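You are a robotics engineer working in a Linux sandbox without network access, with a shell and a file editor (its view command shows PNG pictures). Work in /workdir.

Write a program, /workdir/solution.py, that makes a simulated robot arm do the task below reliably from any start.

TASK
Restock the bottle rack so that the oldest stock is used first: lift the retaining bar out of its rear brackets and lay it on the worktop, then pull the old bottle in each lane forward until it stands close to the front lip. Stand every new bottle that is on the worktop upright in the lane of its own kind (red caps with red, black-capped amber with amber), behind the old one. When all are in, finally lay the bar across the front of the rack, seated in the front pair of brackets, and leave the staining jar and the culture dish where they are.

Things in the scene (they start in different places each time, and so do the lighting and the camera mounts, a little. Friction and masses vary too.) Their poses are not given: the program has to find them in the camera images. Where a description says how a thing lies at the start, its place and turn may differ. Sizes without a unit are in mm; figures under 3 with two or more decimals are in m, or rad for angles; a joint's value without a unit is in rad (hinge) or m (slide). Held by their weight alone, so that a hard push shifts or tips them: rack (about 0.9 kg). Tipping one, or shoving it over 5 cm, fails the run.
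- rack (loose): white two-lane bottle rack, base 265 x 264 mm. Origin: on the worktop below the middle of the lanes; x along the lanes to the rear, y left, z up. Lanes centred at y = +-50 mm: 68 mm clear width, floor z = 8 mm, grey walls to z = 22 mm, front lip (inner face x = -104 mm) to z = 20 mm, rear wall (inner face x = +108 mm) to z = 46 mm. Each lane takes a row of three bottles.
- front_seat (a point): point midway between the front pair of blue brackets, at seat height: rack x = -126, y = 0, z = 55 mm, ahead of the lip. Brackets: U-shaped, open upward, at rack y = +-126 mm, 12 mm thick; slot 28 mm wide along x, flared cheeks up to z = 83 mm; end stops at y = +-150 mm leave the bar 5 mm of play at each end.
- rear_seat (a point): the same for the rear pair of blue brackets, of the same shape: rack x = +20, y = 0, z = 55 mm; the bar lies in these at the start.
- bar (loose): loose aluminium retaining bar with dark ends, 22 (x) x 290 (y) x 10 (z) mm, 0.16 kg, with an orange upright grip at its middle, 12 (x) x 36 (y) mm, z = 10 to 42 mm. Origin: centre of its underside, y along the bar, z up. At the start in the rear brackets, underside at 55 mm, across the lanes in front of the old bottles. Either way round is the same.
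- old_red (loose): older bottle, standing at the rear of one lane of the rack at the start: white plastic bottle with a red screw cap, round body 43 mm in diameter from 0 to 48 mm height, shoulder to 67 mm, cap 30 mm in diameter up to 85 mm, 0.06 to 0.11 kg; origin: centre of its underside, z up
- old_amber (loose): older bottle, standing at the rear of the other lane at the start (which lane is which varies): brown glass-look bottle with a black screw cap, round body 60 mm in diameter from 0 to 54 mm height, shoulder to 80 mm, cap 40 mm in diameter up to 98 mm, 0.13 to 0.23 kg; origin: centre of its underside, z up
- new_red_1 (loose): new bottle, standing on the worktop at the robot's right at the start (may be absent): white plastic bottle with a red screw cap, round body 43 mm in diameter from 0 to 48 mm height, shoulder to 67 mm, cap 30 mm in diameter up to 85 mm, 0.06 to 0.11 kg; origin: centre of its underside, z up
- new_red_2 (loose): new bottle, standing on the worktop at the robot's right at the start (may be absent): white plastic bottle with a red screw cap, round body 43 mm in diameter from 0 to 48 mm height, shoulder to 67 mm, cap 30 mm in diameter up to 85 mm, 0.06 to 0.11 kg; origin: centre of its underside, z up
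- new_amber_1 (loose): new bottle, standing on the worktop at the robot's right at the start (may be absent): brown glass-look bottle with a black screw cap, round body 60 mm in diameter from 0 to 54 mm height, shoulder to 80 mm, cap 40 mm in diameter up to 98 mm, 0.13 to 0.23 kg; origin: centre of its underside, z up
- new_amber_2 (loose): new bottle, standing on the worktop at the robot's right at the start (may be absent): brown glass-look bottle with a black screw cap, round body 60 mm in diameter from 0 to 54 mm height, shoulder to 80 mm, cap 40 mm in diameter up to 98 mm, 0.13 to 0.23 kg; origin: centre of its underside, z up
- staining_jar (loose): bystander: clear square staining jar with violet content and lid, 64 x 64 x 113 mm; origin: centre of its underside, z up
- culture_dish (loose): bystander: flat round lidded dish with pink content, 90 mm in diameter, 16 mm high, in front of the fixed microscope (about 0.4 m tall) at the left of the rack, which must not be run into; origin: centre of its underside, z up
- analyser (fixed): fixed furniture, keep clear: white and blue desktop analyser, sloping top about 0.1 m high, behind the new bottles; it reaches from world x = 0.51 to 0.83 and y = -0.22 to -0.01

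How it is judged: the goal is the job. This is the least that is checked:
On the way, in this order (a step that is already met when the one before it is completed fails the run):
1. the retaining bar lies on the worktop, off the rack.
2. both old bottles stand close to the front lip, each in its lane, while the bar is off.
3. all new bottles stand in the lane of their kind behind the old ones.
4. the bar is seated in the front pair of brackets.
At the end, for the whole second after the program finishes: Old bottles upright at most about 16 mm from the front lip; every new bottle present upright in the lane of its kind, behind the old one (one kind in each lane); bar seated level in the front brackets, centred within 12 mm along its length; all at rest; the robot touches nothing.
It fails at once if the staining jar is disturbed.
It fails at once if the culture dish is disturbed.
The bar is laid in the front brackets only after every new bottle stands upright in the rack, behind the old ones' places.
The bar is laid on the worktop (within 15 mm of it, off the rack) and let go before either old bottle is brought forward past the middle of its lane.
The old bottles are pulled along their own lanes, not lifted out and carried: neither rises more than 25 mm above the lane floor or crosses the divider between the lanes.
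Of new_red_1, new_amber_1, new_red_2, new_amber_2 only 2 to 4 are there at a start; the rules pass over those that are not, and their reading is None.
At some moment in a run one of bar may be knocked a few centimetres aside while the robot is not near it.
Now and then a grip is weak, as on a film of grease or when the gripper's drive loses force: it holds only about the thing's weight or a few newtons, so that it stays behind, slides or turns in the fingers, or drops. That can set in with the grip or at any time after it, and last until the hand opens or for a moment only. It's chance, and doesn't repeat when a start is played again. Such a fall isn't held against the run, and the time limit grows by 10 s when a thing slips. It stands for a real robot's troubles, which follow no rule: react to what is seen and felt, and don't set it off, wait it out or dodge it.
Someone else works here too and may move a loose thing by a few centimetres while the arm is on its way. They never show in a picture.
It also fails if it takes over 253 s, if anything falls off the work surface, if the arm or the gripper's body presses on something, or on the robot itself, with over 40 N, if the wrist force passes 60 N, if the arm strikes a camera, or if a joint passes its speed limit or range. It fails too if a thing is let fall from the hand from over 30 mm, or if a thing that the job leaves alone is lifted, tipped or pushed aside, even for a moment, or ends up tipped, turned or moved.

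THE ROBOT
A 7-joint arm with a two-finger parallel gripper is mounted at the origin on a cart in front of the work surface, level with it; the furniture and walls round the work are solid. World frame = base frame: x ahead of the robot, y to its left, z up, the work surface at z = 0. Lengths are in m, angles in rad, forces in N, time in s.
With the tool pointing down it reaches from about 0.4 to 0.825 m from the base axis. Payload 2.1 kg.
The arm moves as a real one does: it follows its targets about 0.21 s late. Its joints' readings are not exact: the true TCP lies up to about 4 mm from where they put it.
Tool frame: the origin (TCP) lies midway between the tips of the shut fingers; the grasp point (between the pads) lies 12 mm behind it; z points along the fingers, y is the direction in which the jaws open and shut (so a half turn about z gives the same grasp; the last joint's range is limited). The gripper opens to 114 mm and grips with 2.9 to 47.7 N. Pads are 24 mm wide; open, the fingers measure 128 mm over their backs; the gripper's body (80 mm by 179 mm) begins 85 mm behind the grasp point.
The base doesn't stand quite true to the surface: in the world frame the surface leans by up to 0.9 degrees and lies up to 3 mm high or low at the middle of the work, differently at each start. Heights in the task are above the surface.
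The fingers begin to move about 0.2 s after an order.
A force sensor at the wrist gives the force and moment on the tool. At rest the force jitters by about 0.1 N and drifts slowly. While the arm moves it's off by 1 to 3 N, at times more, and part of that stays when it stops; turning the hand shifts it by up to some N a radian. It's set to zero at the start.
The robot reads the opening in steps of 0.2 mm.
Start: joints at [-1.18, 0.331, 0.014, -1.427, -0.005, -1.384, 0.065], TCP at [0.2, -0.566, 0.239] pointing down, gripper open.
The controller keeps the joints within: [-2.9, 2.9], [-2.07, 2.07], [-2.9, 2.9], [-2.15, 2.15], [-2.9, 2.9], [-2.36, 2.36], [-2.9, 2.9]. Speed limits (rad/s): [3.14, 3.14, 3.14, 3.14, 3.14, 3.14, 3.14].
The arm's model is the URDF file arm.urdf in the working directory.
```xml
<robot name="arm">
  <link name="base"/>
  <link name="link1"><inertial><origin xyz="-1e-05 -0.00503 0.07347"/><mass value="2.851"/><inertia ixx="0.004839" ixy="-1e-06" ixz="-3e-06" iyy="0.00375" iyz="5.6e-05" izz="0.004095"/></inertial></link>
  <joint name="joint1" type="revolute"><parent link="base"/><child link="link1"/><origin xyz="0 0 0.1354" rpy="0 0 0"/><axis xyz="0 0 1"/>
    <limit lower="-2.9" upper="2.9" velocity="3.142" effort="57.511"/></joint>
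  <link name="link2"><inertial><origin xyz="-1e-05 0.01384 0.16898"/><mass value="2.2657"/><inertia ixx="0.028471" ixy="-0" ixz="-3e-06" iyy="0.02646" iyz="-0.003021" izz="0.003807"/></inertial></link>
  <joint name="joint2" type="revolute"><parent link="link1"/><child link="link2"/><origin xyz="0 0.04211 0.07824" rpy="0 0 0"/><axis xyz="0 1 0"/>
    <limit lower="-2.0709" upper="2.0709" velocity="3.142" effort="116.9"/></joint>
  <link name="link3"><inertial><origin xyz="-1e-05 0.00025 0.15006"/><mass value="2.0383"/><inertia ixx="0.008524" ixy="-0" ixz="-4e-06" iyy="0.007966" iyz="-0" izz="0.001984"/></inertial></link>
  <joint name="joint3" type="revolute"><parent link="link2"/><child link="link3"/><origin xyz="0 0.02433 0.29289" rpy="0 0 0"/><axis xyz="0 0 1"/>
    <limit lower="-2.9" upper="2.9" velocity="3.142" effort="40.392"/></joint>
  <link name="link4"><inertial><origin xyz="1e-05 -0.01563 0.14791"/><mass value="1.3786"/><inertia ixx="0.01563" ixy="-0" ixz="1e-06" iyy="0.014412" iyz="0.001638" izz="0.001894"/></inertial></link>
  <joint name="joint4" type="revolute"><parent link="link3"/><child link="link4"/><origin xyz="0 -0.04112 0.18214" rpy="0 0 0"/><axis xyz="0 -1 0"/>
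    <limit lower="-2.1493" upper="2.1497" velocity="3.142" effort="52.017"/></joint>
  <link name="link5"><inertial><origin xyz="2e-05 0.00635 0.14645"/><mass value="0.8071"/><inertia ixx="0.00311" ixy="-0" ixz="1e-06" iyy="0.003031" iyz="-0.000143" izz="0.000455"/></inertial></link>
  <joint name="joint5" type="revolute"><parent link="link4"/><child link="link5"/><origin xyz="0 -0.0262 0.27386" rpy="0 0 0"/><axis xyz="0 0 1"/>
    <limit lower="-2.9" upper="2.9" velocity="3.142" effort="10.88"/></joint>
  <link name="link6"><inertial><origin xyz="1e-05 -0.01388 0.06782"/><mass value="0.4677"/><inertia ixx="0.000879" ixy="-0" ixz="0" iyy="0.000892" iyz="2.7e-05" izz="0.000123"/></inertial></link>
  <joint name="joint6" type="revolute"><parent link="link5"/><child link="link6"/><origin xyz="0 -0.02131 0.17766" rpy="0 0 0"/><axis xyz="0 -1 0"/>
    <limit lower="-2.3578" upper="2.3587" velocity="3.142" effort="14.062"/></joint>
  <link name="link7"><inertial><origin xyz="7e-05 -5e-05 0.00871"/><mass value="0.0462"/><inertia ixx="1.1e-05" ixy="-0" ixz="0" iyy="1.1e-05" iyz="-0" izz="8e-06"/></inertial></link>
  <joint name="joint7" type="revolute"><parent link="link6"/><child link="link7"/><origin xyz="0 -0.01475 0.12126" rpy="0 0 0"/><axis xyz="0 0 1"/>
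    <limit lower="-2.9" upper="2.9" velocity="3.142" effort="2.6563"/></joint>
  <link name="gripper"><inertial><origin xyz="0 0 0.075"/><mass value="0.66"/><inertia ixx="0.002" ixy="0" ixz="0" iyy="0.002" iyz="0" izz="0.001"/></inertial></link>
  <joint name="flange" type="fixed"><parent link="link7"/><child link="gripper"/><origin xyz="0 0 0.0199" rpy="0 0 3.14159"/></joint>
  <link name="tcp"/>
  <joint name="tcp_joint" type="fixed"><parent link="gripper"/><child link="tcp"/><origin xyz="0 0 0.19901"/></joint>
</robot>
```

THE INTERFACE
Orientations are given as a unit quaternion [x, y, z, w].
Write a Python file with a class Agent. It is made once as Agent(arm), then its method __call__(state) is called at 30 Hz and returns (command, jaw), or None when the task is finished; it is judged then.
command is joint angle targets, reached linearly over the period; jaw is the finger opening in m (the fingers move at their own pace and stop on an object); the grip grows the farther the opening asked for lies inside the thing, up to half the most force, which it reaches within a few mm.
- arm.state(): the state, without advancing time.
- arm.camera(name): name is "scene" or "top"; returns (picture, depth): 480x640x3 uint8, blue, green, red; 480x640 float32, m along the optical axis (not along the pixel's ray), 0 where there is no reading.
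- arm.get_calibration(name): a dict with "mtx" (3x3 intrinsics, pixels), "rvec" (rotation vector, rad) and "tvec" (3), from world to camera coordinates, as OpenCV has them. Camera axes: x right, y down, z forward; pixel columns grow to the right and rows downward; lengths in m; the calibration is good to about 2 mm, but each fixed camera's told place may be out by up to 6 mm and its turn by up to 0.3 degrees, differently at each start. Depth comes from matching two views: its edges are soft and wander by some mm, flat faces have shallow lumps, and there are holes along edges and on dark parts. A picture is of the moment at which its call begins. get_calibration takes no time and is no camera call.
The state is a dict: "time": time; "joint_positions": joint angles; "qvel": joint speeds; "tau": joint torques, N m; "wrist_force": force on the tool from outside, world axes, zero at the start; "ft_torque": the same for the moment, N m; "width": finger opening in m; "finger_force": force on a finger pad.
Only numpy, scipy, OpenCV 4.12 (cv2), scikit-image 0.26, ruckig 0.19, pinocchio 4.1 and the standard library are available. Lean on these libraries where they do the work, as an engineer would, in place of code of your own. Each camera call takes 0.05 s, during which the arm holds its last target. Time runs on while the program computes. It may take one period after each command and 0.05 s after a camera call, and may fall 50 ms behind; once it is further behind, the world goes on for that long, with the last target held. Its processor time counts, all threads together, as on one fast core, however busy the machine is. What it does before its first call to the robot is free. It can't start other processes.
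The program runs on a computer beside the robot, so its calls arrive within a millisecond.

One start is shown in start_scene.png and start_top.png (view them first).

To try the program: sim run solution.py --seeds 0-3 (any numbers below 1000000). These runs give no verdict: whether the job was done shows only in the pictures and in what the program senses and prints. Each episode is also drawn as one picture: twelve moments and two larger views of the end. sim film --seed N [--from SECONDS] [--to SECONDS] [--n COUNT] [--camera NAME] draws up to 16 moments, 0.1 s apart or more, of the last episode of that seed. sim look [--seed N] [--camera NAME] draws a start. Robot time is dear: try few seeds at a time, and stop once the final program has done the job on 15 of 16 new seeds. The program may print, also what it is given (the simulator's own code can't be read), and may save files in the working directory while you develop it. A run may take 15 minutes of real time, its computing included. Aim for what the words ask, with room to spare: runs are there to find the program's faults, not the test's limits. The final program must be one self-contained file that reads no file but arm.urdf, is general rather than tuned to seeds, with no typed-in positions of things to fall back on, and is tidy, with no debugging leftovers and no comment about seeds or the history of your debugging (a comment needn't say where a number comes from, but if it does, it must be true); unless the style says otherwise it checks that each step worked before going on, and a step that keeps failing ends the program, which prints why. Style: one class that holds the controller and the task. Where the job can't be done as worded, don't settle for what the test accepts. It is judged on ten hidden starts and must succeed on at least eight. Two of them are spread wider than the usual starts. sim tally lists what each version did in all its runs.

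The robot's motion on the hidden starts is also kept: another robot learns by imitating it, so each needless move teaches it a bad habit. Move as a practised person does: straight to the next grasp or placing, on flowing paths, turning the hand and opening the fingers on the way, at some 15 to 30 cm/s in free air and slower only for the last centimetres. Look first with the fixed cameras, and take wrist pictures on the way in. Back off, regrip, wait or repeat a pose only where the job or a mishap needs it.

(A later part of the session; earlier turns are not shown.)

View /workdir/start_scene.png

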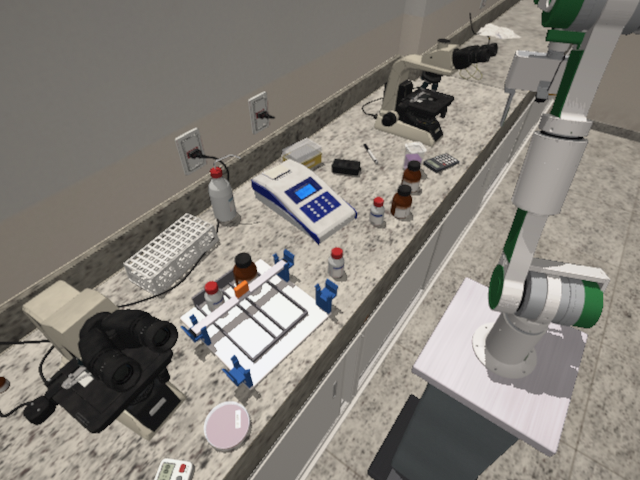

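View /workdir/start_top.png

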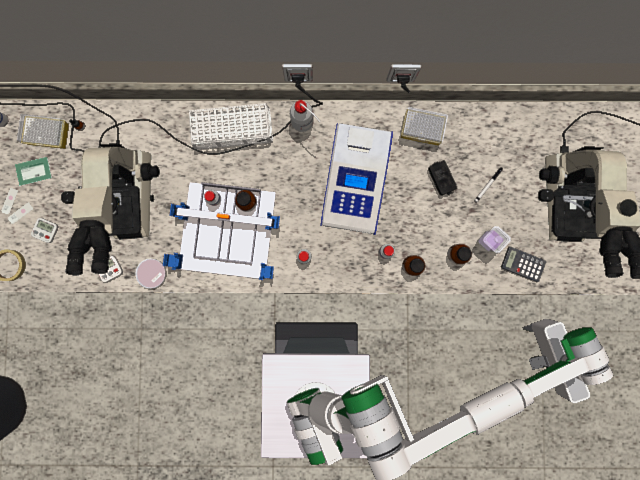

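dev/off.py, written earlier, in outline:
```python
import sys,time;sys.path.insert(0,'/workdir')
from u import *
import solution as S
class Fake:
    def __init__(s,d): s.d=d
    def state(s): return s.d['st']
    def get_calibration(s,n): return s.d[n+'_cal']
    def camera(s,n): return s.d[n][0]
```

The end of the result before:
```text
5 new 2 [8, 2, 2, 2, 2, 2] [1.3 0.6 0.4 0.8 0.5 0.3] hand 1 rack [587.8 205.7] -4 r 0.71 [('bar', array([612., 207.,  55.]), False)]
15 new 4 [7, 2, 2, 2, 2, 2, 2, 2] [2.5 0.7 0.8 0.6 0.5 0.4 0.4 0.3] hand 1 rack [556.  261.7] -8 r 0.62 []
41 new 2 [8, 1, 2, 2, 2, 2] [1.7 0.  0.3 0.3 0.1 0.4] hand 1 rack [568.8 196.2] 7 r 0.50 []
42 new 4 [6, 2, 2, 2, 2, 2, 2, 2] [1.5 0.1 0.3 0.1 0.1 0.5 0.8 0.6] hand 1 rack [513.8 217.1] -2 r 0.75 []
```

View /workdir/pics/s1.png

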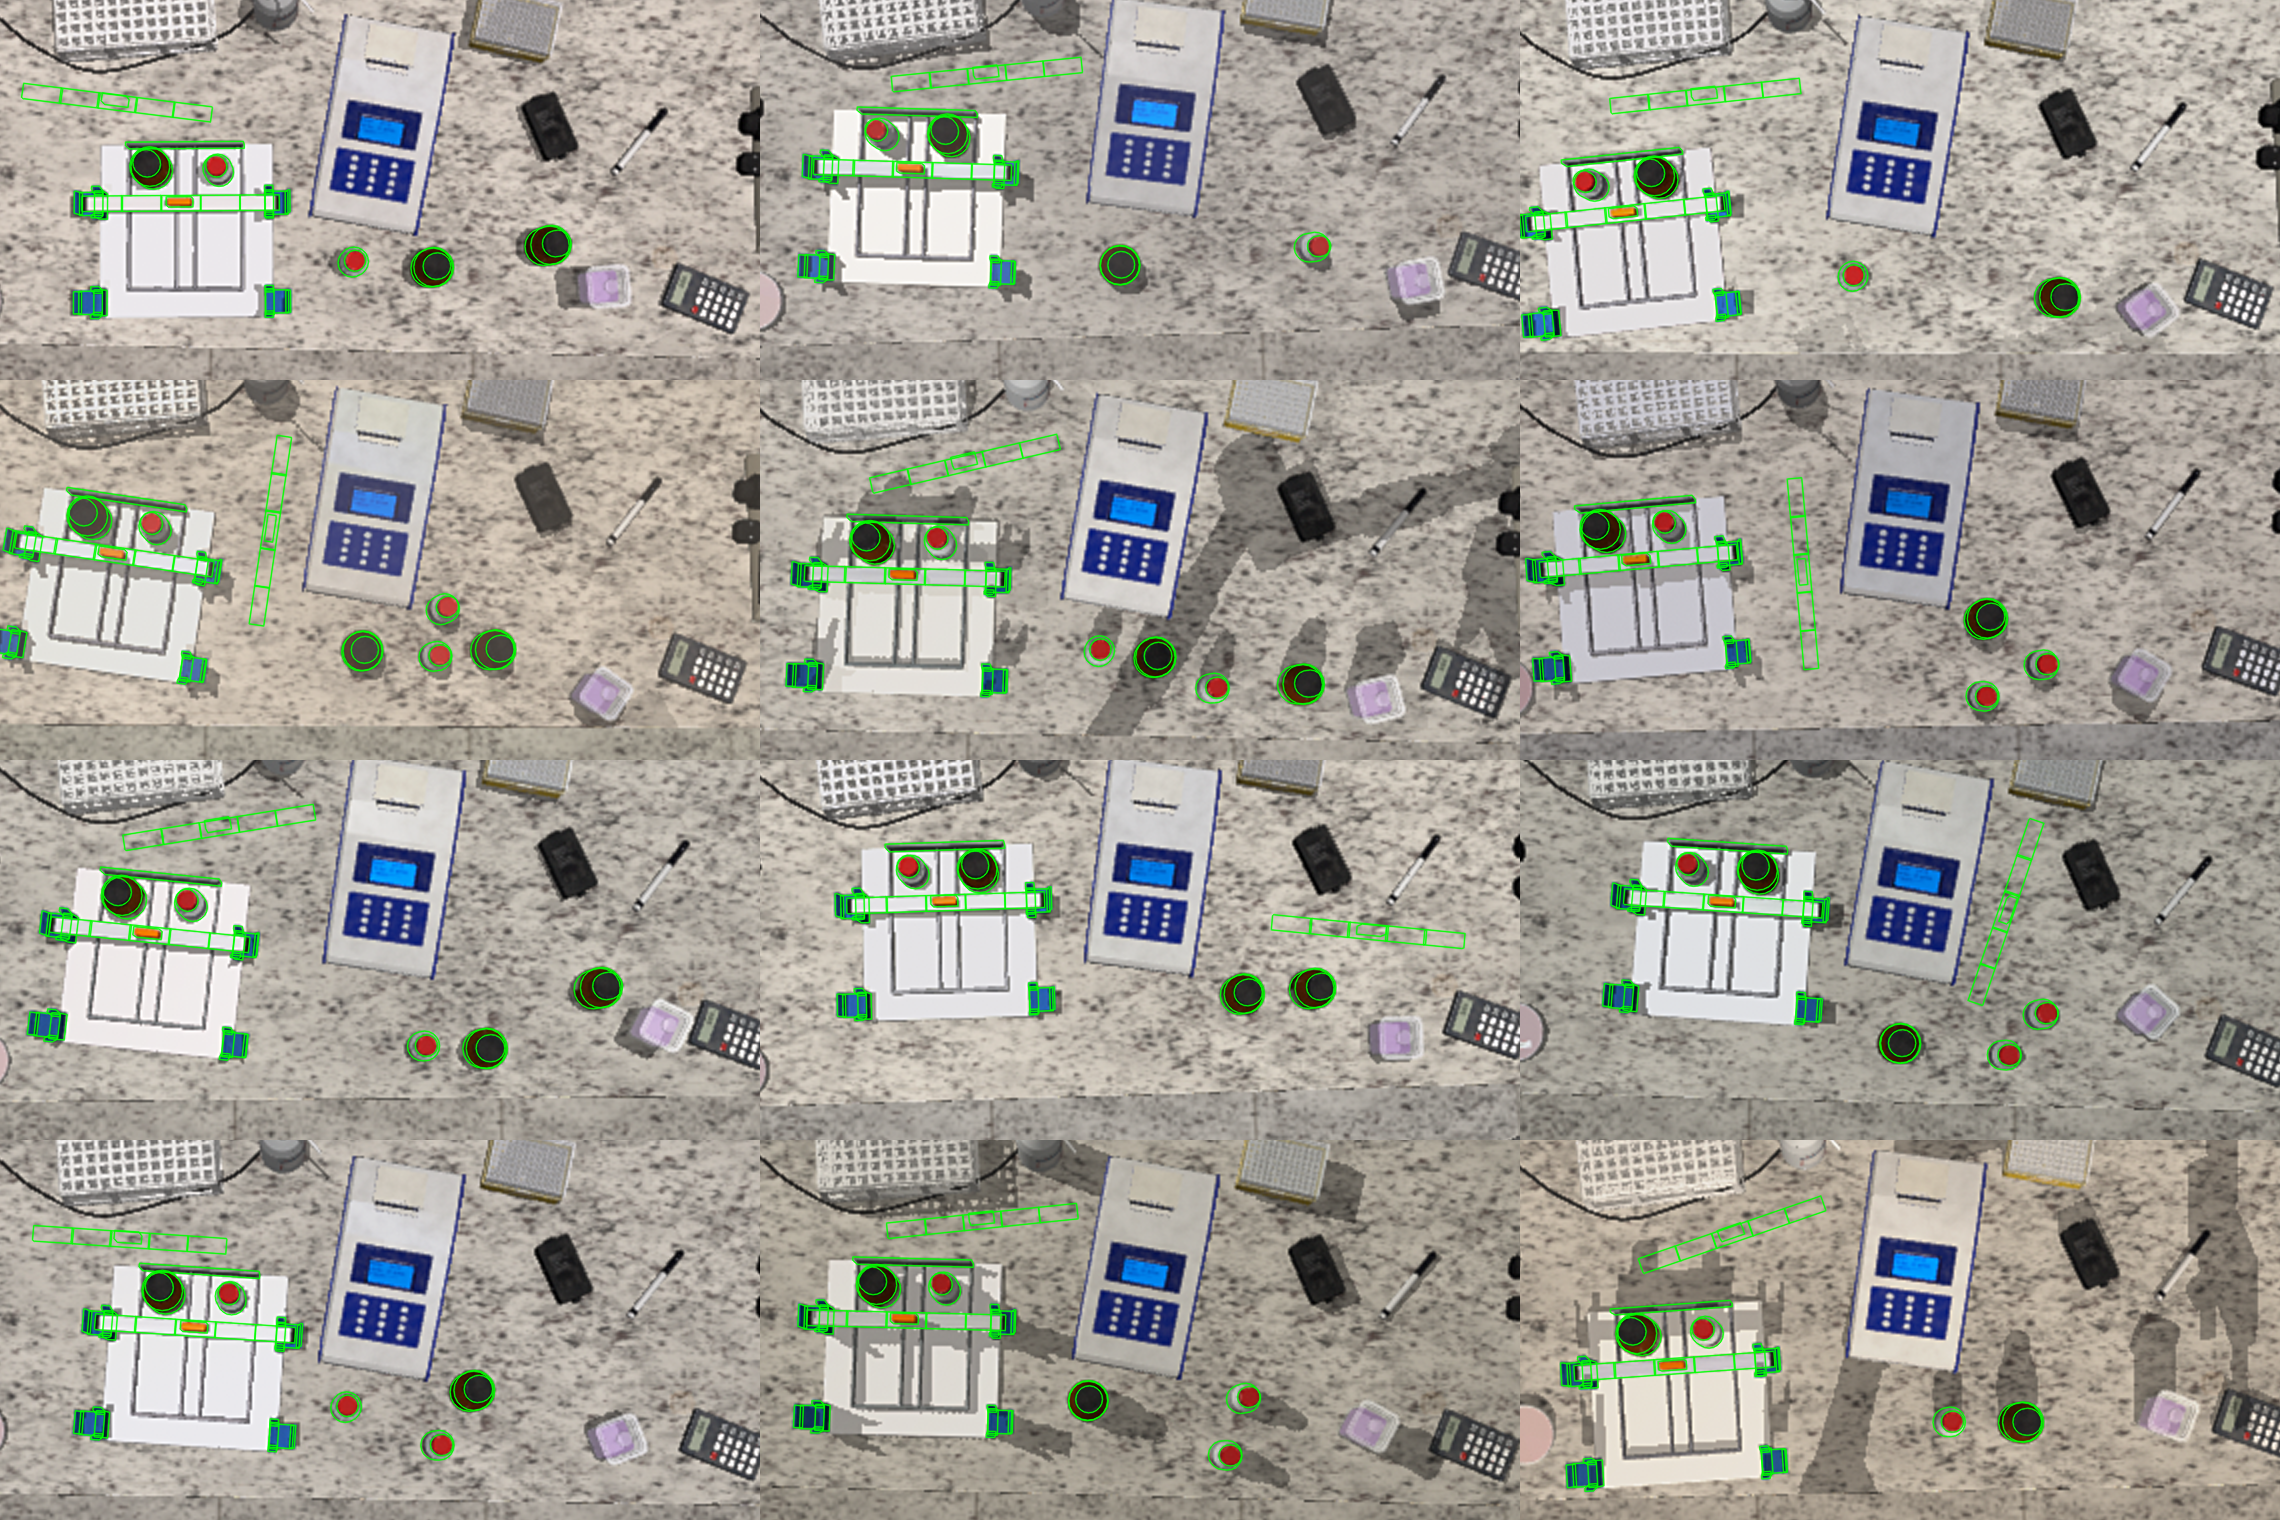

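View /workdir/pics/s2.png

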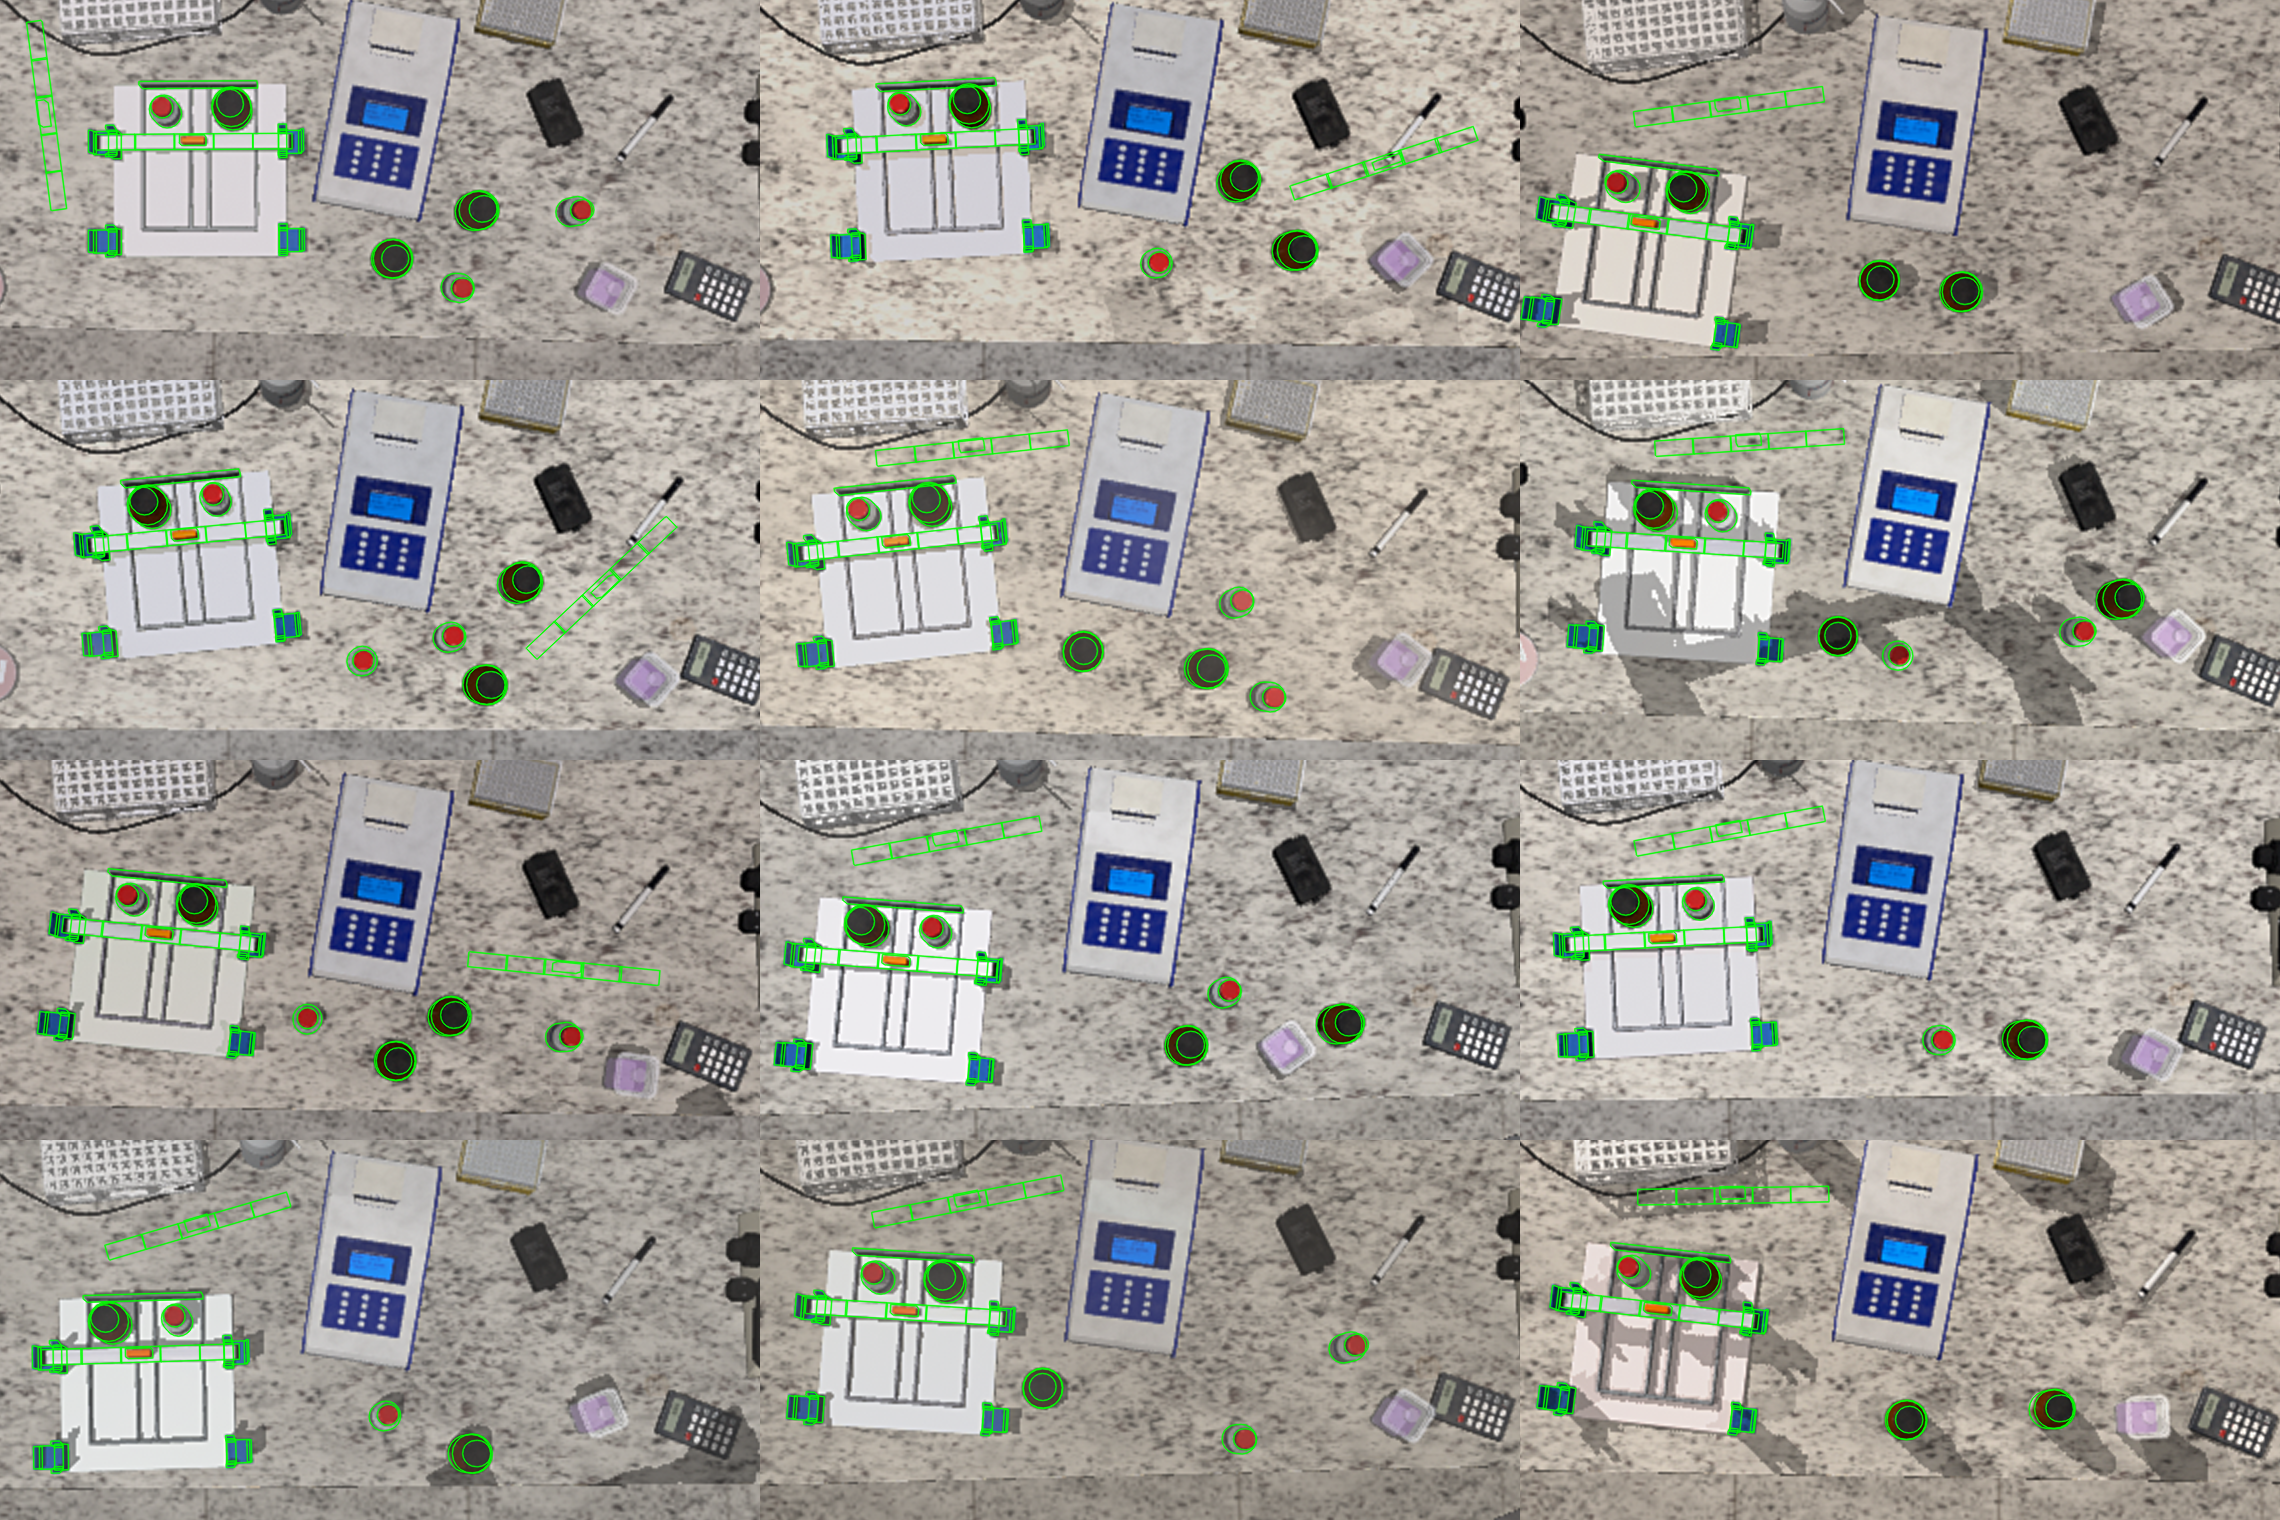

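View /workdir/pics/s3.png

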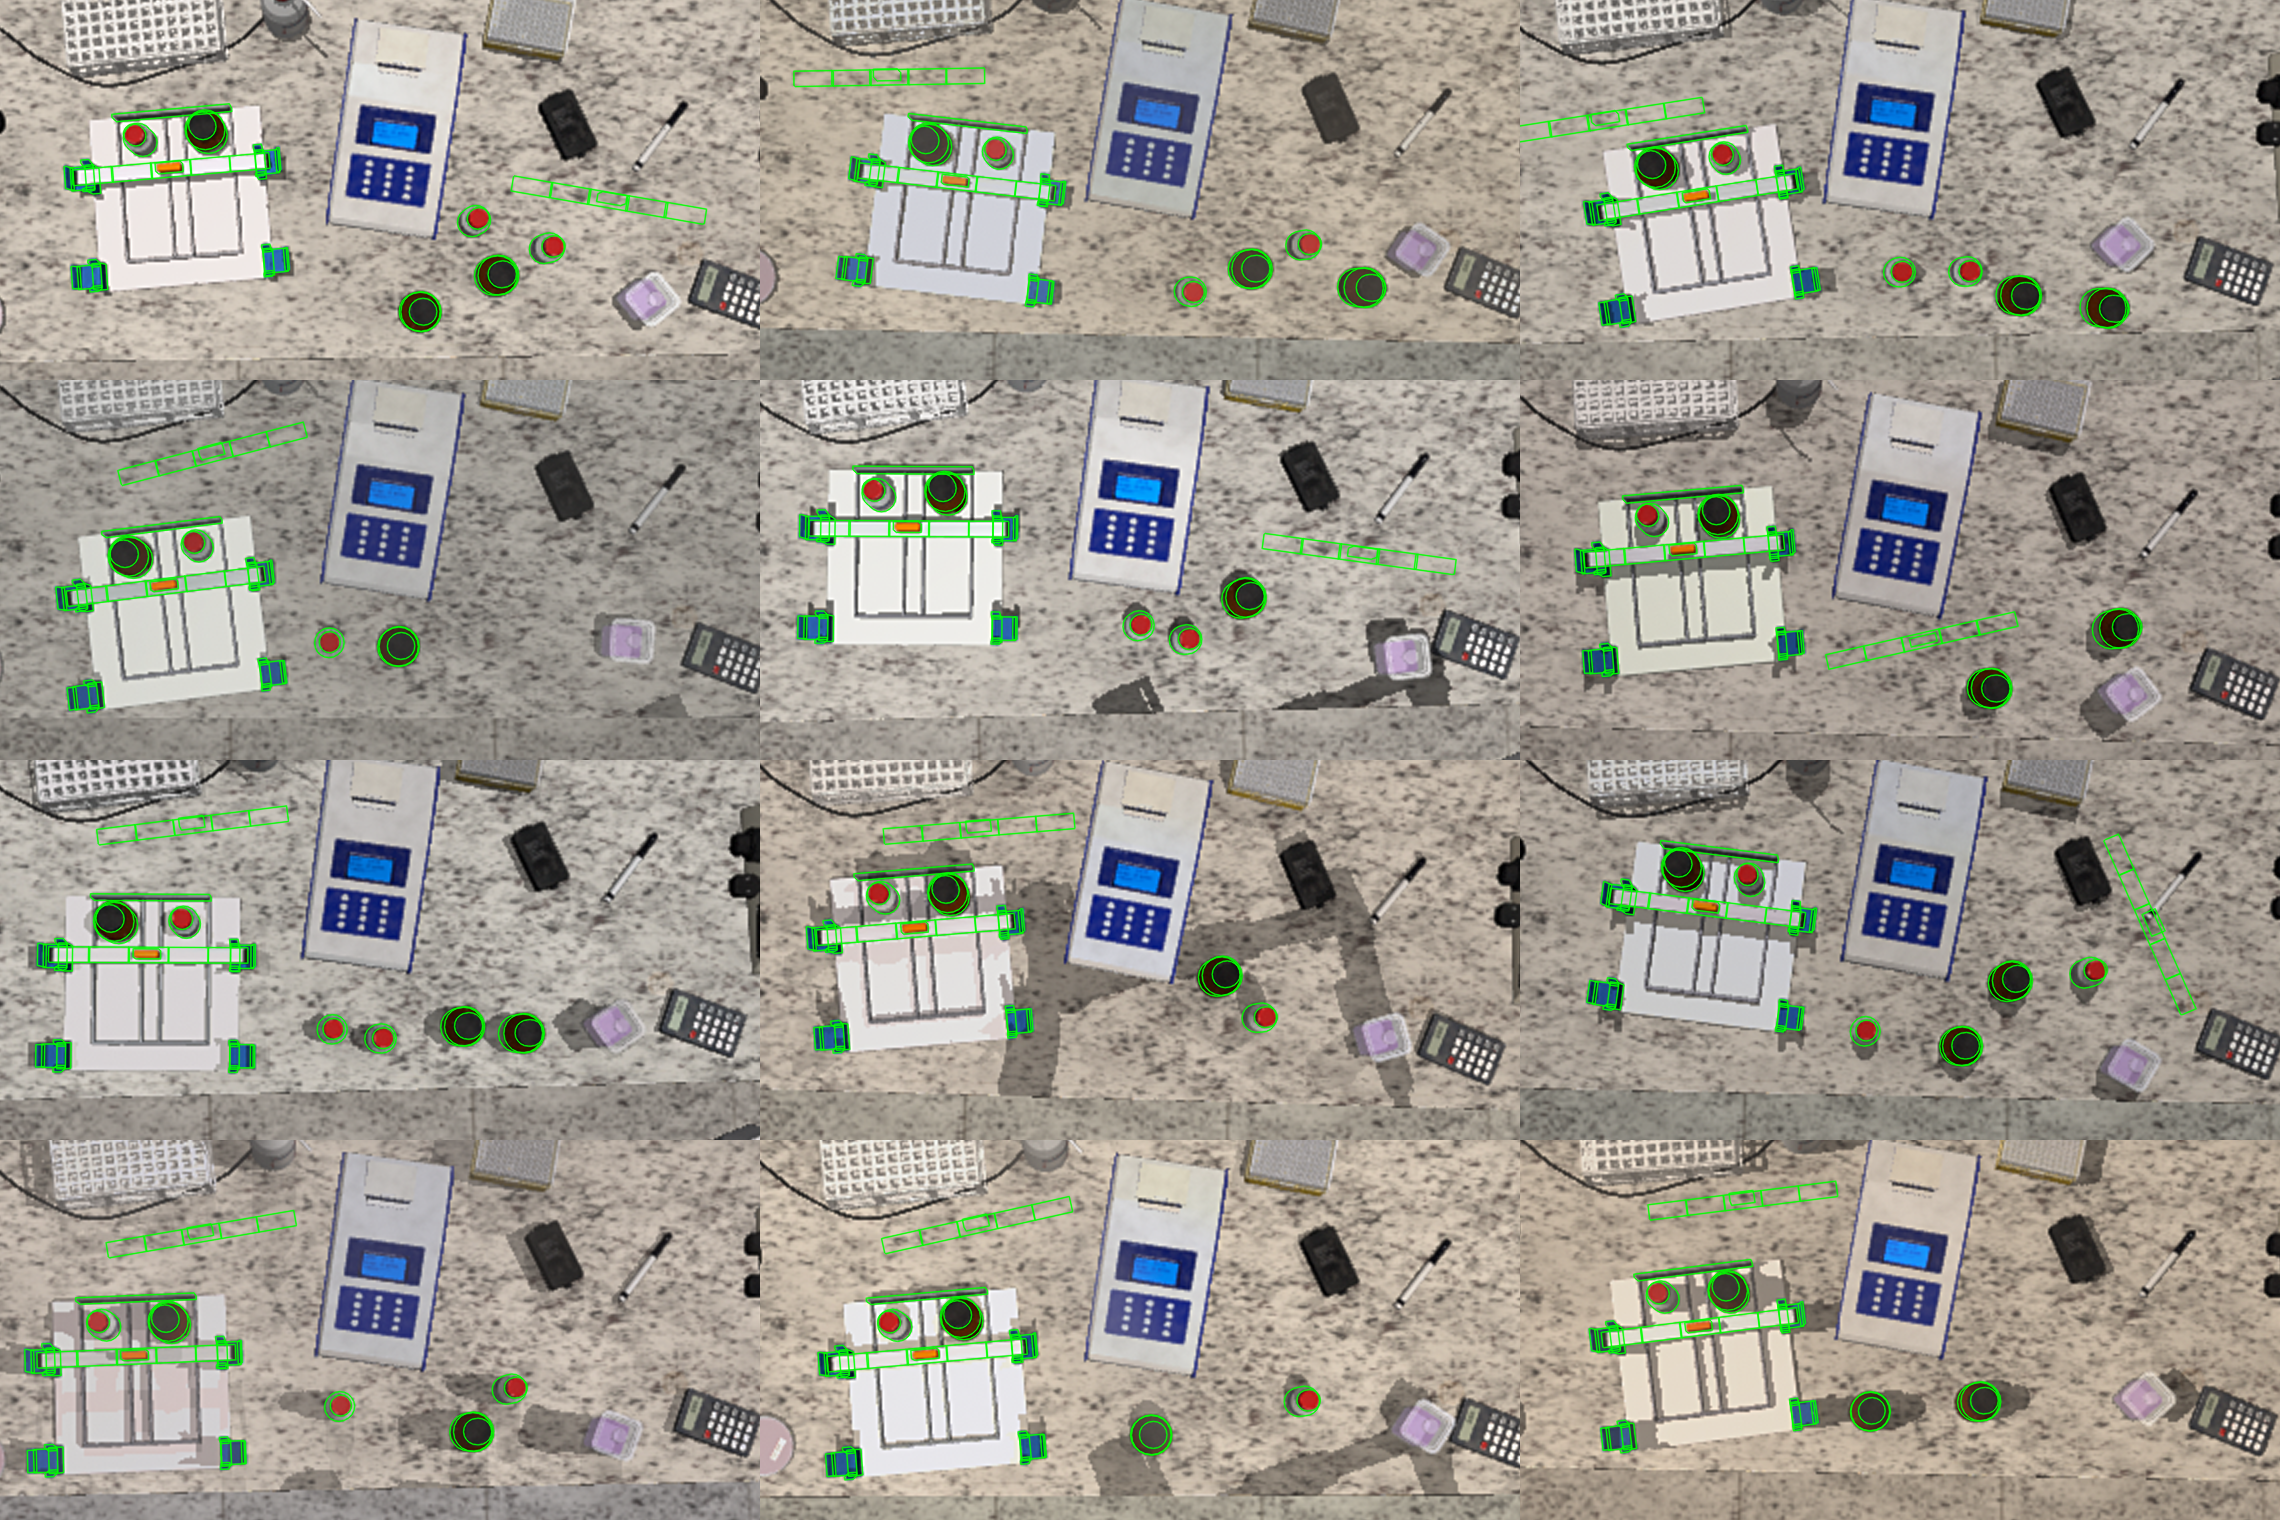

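```bash
cd /workdir; cat > dev/t5.py <<'E'
from off import *
from scipy import ndimage
T=[]
for i in map(int,sys.argv[1:]):
    d=load(i);a=S.Agent(Fake(d));a.state=d['st'];a._survey();top=a._view('top');a._relief(top);w=np.s_[100:290,165:545]
    p=top.picture.astype(np.float32)/top.white;ratio=cv2.GaussianBlur(p[...,0]/(p[...,2]+.01),(0,0),.8);ratio-=cv2.medianBlur((ratio*150).clip(0,255).astype(np.uint8),41)/150
    g=p.mean(2);rel=cv2.GaussianBlur(g,(0,0),.7)/(cv2.medianBlur((g*150).clip(0,255).astype(np.uint8),15)/150+.01)
    ims=[top.picture[w]]+[np.dstack([np.clip(x[w],0,1)*255]*3) for x in(a._colour(top,'dark'),a._colour(top,'pale'),ratio*10,(rel-1)*3)]
    T.append(np.hstack(ims).astype(np.uint8))
cv2.imwrite('pics/g.png',np.vstack(T))
E
python3 dev/t5.py 25 27 44 24 29 16 34 39 45
```

View /workdir/pics/g.png

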